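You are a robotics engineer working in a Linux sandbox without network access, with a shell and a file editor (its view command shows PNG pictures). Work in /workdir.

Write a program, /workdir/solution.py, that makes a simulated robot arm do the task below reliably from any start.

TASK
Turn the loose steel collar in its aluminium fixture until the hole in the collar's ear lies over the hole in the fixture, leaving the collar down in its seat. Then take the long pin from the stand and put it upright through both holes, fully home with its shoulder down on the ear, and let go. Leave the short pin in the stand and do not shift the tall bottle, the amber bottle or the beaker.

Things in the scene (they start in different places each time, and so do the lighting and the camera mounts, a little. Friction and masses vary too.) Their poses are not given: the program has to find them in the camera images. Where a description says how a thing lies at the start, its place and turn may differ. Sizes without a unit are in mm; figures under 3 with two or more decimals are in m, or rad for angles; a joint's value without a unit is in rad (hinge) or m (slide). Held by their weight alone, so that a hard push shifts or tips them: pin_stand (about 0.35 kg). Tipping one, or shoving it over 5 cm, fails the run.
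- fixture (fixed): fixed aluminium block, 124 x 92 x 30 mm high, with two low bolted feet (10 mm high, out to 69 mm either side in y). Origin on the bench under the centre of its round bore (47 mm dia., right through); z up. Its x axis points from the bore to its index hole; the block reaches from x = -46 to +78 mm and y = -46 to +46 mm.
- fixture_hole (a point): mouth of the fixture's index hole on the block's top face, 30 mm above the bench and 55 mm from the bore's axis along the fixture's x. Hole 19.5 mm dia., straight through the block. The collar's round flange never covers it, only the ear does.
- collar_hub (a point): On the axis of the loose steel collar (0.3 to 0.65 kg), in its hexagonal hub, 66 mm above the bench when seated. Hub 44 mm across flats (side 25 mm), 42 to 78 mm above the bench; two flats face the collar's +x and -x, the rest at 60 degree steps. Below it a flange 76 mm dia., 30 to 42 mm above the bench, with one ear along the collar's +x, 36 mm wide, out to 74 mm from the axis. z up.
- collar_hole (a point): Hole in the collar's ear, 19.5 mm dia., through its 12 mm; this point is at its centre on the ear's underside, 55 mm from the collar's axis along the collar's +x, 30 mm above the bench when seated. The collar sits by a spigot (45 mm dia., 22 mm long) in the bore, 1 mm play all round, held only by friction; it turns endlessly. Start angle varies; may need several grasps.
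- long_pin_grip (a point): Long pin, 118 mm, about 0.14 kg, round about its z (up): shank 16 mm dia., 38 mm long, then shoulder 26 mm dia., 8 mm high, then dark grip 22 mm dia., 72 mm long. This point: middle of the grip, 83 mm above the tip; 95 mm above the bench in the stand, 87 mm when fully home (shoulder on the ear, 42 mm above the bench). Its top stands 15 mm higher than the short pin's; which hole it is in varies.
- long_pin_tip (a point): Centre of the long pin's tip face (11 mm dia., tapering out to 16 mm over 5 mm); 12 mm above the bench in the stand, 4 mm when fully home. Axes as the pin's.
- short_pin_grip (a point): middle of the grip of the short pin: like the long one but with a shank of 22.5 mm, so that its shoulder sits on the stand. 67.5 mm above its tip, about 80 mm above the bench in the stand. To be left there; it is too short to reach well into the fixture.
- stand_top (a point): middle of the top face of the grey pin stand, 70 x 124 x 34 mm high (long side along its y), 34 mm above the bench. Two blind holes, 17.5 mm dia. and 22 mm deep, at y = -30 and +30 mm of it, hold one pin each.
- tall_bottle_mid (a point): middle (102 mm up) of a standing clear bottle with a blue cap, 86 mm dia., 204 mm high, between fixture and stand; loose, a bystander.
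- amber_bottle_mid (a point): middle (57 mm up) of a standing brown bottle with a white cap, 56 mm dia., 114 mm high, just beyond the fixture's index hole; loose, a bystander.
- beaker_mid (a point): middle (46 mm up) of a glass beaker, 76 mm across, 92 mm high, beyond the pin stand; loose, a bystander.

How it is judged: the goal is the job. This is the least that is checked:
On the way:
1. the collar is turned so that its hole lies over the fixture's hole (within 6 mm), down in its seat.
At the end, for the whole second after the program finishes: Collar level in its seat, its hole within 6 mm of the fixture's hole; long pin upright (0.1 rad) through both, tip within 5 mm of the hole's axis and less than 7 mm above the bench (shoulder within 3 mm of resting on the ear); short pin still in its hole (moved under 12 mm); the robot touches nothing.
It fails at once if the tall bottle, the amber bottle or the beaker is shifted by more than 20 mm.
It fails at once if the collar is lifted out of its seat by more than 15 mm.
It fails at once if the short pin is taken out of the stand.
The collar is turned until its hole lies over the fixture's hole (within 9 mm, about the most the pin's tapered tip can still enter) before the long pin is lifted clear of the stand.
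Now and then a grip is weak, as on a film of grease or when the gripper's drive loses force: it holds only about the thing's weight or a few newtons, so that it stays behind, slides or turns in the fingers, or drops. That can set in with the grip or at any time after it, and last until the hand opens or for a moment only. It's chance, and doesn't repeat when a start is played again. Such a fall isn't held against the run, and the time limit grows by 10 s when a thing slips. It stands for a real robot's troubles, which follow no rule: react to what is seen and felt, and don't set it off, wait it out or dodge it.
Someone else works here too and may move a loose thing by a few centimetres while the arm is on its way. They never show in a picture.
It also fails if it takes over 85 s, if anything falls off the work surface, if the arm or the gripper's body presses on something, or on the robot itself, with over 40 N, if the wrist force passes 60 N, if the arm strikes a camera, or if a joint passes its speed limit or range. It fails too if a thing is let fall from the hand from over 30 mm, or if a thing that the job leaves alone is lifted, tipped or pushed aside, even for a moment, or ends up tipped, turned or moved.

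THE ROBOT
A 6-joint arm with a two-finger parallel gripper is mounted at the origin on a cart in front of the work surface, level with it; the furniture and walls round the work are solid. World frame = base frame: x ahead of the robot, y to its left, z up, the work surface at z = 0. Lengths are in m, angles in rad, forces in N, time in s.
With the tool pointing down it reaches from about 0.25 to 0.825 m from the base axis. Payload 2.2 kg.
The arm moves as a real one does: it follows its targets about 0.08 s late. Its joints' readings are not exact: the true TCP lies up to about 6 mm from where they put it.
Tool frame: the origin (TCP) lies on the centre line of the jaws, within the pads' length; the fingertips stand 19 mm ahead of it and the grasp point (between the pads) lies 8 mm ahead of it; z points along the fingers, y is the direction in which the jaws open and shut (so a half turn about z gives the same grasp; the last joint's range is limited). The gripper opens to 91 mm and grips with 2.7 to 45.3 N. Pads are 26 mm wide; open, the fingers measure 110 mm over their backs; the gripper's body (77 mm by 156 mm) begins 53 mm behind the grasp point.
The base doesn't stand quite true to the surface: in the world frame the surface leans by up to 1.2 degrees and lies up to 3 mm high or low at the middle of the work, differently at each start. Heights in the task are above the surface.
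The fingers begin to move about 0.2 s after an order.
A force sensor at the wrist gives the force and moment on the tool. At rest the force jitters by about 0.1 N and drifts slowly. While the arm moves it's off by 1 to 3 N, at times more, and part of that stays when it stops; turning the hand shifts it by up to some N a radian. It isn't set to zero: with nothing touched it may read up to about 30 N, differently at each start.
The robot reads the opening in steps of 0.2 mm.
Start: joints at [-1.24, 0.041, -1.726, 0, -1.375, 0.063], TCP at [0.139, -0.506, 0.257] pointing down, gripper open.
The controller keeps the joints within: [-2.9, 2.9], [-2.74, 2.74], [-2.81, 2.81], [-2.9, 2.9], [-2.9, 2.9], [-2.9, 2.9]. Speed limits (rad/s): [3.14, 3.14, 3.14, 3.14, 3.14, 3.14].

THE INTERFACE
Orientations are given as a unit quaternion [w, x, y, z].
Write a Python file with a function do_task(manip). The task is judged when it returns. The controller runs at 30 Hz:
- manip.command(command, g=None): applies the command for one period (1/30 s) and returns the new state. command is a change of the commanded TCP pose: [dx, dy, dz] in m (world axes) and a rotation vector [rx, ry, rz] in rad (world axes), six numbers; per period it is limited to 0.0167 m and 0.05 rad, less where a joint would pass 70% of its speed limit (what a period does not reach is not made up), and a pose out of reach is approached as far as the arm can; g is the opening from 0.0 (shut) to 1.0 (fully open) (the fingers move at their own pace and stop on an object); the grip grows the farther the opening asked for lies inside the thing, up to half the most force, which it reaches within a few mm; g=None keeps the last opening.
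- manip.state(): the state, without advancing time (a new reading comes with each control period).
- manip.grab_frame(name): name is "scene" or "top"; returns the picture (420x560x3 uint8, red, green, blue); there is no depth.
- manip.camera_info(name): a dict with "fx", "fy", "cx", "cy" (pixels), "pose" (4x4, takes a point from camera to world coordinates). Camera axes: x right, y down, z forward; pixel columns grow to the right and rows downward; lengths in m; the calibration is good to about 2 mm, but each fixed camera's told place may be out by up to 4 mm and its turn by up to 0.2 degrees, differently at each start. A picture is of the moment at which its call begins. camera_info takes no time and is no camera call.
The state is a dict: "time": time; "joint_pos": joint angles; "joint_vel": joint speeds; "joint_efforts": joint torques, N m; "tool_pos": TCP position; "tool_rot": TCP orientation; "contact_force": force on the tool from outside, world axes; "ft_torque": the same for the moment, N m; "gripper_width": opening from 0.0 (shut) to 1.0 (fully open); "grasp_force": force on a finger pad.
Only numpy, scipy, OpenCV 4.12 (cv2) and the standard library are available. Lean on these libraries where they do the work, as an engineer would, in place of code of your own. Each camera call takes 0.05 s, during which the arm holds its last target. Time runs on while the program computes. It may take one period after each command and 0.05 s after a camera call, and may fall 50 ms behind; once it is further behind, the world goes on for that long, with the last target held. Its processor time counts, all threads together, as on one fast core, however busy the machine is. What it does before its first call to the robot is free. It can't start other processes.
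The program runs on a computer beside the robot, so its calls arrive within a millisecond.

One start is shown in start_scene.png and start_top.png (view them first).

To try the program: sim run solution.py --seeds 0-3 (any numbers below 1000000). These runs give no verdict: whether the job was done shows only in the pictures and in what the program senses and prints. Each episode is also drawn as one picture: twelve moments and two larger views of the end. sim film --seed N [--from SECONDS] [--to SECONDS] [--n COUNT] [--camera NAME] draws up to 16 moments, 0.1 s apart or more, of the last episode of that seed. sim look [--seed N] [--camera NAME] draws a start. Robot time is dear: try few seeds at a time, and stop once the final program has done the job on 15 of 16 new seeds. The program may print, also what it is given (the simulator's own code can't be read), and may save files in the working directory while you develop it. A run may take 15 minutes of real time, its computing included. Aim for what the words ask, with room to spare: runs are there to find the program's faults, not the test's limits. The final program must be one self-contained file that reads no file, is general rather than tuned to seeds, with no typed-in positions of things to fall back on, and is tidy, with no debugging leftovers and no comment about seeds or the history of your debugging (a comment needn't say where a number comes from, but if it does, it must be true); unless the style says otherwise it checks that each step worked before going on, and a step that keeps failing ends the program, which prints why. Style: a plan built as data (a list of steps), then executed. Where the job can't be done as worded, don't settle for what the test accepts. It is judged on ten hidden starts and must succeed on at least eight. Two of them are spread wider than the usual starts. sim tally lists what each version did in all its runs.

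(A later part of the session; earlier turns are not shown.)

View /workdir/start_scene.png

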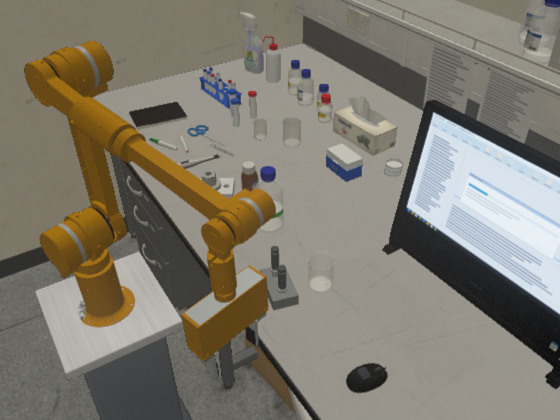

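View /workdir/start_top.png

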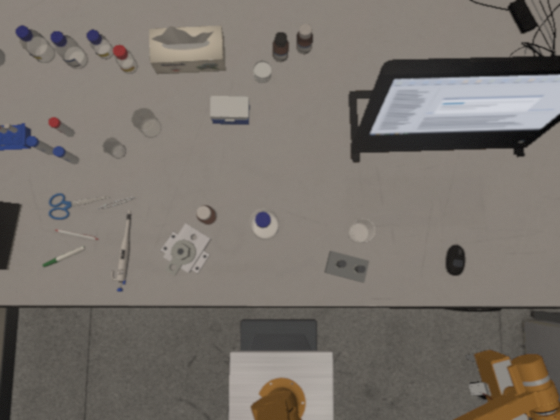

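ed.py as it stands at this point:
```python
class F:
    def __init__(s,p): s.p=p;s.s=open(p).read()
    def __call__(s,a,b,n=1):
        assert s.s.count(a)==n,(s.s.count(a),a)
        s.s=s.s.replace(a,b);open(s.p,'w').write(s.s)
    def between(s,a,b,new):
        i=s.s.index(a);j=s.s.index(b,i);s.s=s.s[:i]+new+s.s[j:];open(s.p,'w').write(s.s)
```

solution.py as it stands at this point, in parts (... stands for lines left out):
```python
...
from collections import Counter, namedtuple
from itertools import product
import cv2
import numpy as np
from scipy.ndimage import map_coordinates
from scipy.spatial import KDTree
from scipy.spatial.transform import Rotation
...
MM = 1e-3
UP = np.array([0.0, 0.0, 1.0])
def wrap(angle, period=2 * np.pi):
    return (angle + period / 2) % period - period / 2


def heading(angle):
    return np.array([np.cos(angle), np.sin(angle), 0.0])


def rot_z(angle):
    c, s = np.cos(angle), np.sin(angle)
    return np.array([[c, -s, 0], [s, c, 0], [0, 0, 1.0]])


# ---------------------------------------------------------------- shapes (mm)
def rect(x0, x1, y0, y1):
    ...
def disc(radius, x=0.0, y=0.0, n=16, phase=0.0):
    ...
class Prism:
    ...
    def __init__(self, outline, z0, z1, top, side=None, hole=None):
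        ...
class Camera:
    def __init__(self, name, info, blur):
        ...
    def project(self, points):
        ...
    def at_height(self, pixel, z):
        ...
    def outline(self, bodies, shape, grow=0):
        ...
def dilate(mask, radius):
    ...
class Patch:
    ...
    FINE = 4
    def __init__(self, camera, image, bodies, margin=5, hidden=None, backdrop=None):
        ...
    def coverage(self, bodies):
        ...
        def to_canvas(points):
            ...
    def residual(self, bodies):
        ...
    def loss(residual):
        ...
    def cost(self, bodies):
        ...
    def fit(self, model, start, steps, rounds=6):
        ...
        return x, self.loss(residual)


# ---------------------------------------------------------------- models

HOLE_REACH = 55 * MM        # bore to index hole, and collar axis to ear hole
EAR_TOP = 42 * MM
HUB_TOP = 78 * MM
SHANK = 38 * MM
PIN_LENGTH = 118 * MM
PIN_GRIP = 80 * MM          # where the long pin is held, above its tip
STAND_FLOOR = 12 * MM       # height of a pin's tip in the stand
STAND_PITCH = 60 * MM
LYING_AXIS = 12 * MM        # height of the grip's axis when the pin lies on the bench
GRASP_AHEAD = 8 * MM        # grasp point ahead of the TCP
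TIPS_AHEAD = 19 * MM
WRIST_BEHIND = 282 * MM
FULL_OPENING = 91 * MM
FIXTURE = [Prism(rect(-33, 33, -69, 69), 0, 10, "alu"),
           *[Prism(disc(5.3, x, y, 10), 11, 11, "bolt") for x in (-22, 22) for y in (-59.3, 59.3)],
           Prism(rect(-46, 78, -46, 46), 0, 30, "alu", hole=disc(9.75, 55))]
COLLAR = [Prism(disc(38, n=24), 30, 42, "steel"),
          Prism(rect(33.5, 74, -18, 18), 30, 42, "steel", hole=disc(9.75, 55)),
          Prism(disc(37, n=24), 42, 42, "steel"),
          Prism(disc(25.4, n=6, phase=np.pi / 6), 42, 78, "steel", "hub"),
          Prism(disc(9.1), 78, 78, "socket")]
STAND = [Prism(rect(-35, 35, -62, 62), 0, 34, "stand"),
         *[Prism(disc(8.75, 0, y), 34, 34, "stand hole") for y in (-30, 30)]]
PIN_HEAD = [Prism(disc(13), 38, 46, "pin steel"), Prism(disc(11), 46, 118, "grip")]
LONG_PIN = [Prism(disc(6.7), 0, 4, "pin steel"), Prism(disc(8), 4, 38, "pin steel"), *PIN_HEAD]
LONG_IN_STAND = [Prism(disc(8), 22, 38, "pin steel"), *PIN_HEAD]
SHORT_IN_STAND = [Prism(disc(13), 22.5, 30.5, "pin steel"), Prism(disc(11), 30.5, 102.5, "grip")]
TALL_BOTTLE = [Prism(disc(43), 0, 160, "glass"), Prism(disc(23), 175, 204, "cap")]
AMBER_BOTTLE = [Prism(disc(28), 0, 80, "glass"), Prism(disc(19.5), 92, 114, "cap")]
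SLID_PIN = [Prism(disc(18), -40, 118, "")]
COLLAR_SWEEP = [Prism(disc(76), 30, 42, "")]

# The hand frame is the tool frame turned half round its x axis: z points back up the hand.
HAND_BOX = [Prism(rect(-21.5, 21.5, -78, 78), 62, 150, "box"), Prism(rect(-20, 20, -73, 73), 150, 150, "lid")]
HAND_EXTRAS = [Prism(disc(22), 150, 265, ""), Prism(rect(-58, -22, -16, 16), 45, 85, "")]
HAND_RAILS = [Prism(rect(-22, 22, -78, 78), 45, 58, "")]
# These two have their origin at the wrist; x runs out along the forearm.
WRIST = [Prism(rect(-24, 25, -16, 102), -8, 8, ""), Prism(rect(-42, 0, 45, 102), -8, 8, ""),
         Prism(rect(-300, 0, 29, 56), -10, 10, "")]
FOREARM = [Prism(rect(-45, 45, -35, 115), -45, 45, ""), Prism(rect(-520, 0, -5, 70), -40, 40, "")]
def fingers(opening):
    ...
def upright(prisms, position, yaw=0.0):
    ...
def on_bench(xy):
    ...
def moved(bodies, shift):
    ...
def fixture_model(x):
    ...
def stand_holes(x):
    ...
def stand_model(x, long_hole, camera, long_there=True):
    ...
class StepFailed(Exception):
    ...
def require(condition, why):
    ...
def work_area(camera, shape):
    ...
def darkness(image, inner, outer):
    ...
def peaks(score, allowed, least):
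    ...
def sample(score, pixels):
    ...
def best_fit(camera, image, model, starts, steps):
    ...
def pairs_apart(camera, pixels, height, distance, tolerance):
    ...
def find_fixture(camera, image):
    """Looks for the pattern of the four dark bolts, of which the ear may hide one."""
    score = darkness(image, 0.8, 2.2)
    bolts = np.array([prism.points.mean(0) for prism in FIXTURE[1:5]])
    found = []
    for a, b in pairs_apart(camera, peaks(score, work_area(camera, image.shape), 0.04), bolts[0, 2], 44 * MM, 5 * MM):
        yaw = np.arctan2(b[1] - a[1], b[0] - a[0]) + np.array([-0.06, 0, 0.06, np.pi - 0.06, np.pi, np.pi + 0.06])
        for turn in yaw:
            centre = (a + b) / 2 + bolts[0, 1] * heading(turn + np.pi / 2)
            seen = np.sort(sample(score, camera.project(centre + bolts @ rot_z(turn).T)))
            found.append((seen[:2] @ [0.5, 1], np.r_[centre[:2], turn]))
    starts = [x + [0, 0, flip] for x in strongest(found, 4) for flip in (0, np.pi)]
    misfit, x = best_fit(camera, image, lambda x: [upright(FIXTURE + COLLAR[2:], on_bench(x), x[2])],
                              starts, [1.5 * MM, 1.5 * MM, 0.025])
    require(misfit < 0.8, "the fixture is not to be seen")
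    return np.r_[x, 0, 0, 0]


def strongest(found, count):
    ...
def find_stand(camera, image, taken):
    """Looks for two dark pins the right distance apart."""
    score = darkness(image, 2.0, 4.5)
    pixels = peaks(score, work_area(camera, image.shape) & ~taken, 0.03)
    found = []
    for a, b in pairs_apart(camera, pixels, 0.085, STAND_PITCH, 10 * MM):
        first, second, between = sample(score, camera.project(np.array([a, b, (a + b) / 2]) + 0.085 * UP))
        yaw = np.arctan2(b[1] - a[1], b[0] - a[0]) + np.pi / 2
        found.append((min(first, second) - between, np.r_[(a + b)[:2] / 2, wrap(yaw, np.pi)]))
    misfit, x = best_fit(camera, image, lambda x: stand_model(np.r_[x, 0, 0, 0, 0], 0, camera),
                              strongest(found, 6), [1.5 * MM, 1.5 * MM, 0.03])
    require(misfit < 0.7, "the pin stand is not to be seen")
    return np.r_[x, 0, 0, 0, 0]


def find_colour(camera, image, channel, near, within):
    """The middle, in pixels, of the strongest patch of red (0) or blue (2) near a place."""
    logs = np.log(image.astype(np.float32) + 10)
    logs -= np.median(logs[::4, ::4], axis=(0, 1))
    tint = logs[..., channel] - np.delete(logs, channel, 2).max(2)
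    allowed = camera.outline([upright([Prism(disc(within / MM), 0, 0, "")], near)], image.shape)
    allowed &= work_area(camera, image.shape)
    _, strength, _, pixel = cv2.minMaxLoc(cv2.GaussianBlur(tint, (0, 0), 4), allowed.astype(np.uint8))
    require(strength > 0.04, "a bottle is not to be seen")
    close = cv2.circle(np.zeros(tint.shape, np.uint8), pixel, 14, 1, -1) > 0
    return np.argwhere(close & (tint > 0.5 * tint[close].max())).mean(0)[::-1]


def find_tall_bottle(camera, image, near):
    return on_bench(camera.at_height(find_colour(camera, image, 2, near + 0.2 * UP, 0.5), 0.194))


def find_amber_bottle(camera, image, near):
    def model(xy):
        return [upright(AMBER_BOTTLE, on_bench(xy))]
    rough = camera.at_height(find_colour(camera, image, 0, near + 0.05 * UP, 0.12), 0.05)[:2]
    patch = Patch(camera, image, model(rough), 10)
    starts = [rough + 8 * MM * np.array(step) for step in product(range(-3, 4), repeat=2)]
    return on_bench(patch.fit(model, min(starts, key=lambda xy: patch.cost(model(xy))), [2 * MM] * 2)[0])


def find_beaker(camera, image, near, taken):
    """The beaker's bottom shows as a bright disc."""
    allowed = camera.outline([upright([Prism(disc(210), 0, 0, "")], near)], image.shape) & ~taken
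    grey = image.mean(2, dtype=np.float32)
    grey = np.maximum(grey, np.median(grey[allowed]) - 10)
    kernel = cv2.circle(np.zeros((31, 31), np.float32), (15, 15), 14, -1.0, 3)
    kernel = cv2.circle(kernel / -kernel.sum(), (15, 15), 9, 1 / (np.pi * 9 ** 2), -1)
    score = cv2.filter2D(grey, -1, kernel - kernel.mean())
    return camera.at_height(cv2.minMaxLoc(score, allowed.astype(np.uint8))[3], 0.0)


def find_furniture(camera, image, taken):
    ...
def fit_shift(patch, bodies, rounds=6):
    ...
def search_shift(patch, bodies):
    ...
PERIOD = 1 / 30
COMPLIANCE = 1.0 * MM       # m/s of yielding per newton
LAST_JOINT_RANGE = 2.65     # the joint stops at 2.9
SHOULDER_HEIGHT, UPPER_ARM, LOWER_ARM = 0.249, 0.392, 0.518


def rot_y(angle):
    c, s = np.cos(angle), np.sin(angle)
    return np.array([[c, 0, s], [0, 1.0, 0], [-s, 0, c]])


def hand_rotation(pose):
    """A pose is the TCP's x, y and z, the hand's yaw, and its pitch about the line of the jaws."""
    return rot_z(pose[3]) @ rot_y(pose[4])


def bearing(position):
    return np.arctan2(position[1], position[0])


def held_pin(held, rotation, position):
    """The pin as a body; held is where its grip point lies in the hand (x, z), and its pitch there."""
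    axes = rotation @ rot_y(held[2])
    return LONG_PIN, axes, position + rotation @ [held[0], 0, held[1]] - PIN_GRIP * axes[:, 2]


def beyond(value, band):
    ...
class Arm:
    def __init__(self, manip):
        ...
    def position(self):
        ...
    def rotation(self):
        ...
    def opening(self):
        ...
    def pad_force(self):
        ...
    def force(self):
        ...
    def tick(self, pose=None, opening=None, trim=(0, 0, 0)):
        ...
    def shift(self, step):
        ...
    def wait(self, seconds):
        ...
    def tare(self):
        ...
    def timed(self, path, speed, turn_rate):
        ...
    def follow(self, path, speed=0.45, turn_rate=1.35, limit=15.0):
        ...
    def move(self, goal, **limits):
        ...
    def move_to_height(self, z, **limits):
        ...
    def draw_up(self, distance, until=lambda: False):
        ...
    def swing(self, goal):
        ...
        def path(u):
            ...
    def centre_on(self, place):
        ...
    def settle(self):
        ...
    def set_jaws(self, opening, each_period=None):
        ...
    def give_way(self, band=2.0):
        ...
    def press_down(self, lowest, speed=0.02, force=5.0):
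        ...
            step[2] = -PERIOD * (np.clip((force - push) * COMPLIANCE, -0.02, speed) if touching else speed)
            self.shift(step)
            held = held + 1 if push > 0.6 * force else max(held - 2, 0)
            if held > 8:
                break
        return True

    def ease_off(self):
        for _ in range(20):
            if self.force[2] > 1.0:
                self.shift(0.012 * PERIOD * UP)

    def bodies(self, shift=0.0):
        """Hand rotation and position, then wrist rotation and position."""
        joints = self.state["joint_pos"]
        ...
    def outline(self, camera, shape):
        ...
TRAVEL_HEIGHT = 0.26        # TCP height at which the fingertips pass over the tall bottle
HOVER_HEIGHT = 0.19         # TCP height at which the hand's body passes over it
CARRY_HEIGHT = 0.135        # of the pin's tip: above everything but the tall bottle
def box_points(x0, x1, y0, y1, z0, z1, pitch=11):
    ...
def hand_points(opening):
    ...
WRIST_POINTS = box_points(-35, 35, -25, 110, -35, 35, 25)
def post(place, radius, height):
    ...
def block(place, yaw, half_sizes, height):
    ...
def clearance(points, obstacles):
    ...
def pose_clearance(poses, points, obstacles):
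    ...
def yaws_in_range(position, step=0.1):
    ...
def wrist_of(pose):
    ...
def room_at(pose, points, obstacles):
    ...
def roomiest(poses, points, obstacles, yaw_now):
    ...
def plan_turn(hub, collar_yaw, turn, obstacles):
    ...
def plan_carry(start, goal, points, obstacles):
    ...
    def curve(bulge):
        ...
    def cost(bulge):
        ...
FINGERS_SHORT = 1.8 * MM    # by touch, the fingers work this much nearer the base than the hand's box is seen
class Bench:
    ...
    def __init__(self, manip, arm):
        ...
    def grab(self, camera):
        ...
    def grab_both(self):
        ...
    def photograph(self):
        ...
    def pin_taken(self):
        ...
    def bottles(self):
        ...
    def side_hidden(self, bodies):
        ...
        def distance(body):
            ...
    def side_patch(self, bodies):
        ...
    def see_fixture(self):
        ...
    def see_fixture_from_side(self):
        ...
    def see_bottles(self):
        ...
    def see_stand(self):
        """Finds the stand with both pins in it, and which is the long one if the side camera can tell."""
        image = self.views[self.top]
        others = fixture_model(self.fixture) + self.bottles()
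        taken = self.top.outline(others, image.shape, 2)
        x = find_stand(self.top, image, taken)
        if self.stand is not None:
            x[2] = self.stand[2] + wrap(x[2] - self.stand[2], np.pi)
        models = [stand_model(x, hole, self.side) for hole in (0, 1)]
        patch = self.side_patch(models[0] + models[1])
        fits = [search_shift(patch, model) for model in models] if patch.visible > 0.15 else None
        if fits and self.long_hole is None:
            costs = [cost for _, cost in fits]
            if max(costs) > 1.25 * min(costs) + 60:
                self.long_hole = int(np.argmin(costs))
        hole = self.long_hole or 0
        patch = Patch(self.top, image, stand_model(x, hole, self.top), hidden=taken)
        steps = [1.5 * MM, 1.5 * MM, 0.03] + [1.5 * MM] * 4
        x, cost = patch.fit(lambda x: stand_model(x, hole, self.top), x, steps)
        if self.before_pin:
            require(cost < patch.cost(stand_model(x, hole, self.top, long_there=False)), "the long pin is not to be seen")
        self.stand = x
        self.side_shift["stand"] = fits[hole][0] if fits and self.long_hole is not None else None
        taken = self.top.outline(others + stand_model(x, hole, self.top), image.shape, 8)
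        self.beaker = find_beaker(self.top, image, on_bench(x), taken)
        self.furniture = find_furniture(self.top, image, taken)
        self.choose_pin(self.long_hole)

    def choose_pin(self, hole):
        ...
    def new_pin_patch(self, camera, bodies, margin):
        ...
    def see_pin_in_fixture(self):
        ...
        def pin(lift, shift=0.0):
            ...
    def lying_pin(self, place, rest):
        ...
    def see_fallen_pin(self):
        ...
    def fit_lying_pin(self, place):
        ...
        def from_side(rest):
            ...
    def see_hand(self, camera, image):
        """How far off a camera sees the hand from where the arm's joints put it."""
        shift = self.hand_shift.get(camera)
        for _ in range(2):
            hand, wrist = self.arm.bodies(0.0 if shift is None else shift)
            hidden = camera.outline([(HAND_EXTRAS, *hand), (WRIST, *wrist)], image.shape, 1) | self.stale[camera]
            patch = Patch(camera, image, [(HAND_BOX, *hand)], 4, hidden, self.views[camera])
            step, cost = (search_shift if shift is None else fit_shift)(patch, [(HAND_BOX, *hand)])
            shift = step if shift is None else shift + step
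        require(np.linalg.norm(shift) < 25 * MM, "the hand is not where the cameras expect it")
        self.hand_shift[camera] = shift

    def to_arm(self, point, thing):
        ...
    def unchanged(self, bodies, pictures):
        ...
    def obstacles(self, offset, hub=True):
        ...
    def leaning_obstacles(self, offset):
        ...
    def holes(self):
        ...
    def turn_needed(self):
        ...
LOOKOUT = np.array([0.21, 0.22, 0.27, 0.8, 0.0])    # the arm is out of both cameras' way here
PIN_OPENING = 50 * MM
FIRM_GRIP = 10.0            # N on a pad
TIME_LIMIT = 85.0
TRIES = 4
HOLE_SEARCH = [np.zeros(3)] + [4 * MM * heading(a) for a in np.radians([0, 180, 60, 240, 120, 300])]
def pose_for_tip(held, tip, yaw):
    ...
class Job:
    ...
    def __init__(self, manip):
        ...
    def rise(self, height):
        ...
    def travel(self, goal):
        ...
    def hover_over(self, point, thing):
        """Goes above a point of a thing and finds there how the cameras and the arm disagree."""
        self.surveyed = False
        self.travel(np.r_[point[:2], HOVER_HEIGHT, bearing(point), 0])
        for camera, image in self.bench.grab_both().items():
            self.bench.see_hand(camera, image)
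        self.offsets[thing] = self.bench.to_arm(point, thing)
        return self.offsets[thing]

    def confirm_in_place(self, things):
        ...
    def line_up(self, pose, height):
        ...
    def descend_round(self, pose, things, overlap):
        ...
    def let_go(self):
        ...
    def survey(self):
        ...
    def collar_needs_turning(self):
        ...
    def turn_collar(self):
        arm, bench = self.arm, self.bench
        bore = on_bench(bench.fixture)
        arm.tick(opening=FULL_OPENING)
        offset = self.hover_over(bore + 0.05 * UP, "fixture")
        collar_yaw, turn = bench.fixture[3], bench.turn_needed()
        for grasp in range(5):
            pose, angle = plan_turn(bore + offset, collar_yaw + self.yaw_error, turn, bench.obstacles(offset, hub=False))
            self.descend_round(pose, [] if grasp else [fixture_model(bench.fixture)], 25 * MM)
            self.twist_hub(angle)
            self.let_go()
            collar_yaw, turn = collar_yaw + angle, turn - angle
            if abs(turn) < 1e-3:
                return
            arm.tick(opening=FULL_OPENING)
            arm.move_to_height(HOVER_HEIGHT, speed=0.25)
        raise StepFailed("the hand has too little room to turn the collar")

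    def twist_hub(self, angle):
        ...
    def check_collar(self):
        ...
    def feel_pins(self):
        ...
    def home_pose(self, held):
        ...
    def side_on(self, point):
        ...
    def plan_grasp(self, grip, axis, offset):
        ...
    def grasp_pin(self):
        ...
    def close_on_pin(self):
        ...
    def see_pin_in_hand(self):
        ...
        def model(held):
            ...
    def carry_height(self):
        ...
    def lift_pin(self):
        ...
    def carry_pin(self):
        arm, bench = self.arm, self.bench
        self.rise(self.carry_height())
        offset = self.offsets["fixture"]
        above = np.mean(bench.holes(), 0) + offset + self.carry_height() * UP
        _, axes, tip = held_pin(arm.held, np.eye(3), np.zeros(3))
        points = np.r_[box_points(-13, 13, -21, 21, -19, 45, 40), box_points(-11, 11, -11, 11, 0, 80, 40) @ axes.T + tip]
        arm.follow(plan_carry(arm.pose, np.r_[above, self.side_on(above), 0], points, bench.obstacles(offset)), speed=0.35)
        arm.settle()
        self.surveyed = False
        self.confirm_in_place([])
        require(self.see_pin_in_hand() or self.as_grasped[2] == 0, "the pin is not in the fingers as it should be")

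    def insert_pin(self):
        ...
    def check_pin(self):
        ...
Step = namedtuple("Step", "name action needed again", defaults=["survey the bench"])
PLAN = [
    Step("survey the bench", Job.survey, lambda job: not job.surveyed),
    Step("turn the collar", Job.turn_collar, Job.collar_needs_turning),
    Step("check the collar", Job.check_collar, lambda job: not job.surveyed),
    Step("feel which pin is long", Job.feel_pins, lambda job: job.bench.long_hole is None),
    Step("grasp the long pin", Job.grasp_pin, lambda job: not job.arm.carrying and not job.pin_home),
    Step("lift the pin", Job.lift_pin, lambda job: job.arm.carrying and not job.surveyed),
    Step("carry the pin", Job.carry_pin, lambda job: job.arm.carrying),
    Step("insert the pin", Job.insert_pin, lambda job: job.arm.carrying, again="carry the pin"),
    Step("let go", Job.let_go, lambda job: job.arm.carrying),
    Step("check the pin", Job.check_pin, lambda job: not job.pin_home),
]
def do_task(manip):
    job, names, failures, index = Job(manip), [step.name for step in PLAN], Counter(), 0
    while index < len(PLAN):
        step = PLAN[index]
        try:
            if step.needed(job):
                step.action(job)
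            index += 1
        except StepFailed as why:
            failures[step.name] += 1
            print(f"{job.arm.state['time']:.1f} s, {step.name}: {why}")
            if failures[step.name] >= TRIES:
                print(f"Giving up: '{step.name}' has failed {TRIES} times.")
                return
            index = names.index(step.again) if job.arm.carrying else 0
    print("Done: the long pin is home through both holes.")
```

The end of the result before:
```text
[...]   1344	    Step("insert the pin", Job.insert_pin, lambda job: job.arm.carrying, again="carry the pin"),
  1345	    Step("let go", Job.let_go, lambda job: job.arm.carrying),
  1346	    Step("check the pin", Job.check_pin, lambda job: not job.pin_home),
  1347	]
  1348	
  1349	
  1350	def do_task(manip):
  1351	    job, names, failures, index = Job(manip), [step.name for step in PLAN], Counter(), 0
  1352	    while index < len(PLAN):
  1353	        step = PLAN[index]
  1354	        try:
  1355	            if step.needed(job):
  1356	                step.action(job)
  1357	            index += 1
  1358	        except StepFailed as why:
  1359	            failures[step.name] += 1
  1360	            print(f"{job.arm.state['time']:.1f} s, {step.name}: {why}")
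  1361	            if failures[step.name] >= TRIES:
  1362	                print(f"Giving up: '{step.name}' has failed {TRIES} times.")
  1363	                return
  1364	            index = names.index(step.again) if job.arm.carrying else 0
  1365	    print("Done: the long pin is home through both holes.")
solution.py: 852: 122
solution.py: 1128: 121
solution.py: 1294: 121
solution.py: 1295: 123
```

```bash
cd /workdir; python3 - <<'E'
from ed import F
f=F('solution.py')
f("HUB_TOP = 78 * MM\n","")
ry=f.s[f.s.index("def rot_y"):f.s.index("def hand_rotation")];be=f.s[f.s.index("def bearing"):f.s.index("def held_pin")]
f(ry,"");f(be,"")
f("def rot_z(angle)",be+ry+"def rot_z(angle)")
f("np.arctan2(b[1] - a[1], b[0] - a[0])","bearing(b - a)",2)
f("                              starts, [1.5","                         starts, [1.5")
f("                              strongest(found, 6)","                         strongest(found, 6)")
f('''def find_colour(camera, image, channel, near, within):
    """The middle, in pixels, of the strongest patch of red (0) or blue (2) near a place."""''','''def surroundings(camera, shape, place, radius):
    return camera.outline([upright([Prism(disc(radius / MM), 0, 0, "")], place)], shape)


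def find_colour(image, channel, allowed):
    """The middle, in pixels, of the strongest patch of red (0) or blue (2) within a mask."""''')
f('''    allowed = camera.outline([upright([Prism(disc(within / MM), 0, 0, "")], near)], image.shape)
    allowed &= work_area(camera, image.shape)
''','')
f("    return on_bench(camera.at_height(find_colour(camera, image, 2, near + 0.2 * UP, 0.5), 0.194))",'''    allowed = surroundings(camera, image.shape, near + 0.2 * UP, 0.5) & work_area(camera, image.shape)
    return on_bench(camera.at_height(find_colour(image, 2, allowed), 0.194))''')
f("    rough = camera.at_height(find_colour(camera, image, 0, near + 0.05 * UP, 0.12), 0.05)[:2]",'''    allowed = surroundings(camera, image.shape, near + 0.05 * UP, 0.12)
    rough = camera.at_height(find_colour(image, 0, allowed), 0.05)[:2]''')
f('''camera.outline([upright([Prism(disc(210), 0, 0, "")], near)], image.shape) & ~taken''',"surroundings(camera, image.shape, near, 0.21) & ~taken")
f('''            require(cost < patch.cost(stand_model(x, hole, self.top, long_there=False)), "the long pin is not to be seen")''','''            without = patch.cost(stand_model(x, hole, self.top, long_there=False))
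            require(cost < without, "the long pin is not to be seen")''')
f("step, cost = (search_shift if shift is None else fit_shift)(patch, [(HAND_BOX, *hand)])","step, _ = (search_shift if shift is None else fit_shift)(patch, [(HAND_BOX, *hand)])")
f('''        for grasp in range(5):
            pose, angle = plan_turn(bore + offset, collar_yaw + self.yaw_error, turn, bench.obstacles(offset, hub=False))''','''        obstacles = bench.obstacles(offset, hub=False)
        for grasp in range(5):
            pose, angle = plan_turn(bore + offset, collar_yaw + self.yaw_error, turn, obstacles)''')
f('''        points = np.r_[box_points(-13, 13, -21, 21, -19, 45, 40), box_points(-11, 11, -11, 11, 0, 80, 40) @ axes.T + tip]
        arm.follow(plan_carry(arm.pose, np.r_[above, self.side_on(above), 0], points, bench.obstacles(offset)), speed=0.35)
''','''        pin = box_points(-11, 11, -11, 11, 0, 80, 40) @ axes.T + tip
        points = np.r_[box_points(-13, 13, -21, 21, -19, 45, 40), pin]
        goal = np.r_[above, self.side_on(above), 0]
        arm.follow(plan_carry(arm.pose, goal, points, bench.obstacles(offset)), speed=0.35)
''')
f("        self.travel(np.r_[point[:2], HOVER_HEIGHT, bearing(point), 0])",'''        by_bottle = np.linalg.norm((point - self.bench.tall)[:2]) < 0.1
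        self.travel(np.r_[point[:2], TRAVEL_HEIGHT if by_bottle else HOVER_HEIGHT, bearing(point), 0])''')
f('''    print("Done: the long pin is home through both holes.")''','''    apart = np.linalg.norm(np.subtract(*job.bench.holes()))
    print(f"Done: the long pin is home through both holes, which were seen {apart / MM:.1f} mm apart.")''')
f('''    def ease_off(self):
''','''    def ease_off(self):
        """Rises until nothing presses on the hand from below."""
''')
f('''SLID_PIN = [Prism(disc(18), -40, 118, "")]
COLLAR_SWEEP = [Prism(disc(76), 30, 42, "")]''','''# Unpainted prisms serve only as masks.
SLID_PIN = [Prism(disc(18), -40, 118, "")]
COLLAR_SWEEP = [Prism(disc(76), 30, 42, "")]''')
E
awk 'length>120{print FNR}' solution.py; python3 -m pyflakes solution.py
cat > hook_weak.py <<'E'
_lp=Job.lift_pin
def _lift(job):
    arm=job.arm;tick=arm.tick;n=[0]
    def t(pose=None,opening=None,**k):
        n[0]+=1;tick(pose,.0219 if n[0]==14 else opening,**k)
    arm.tick=t
    try:_lp(job)
    finally: del arm.tick
PLAN[5]=PLAN[5]._replace(action=_lift)
E
cat solution.py harness.py hook_weak.py > dev.py; sim run dev.py --seeds 24
```

```text
seed 24: ran (41.28 s, 1.04 s of it while the program computed)
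  peaks (forces smoothed over 0.04 s; joint_speed as a share of its limit): {'wrist_N': 14.35, 'joint_speed': 0.37}
  printed:
    24.2 s, the grip is weak: setting the pin back to take it again
    Done: the long pin is home through both holes, which were seen 0.3 mm apart.
    weak ticks 28 [23.2 24.3 24.4 24.6 24.8 24.9]
    end 39.8 log 410008
seed 24 drawn, picture: /workdir/pics/film_39_24.png
1 run
```

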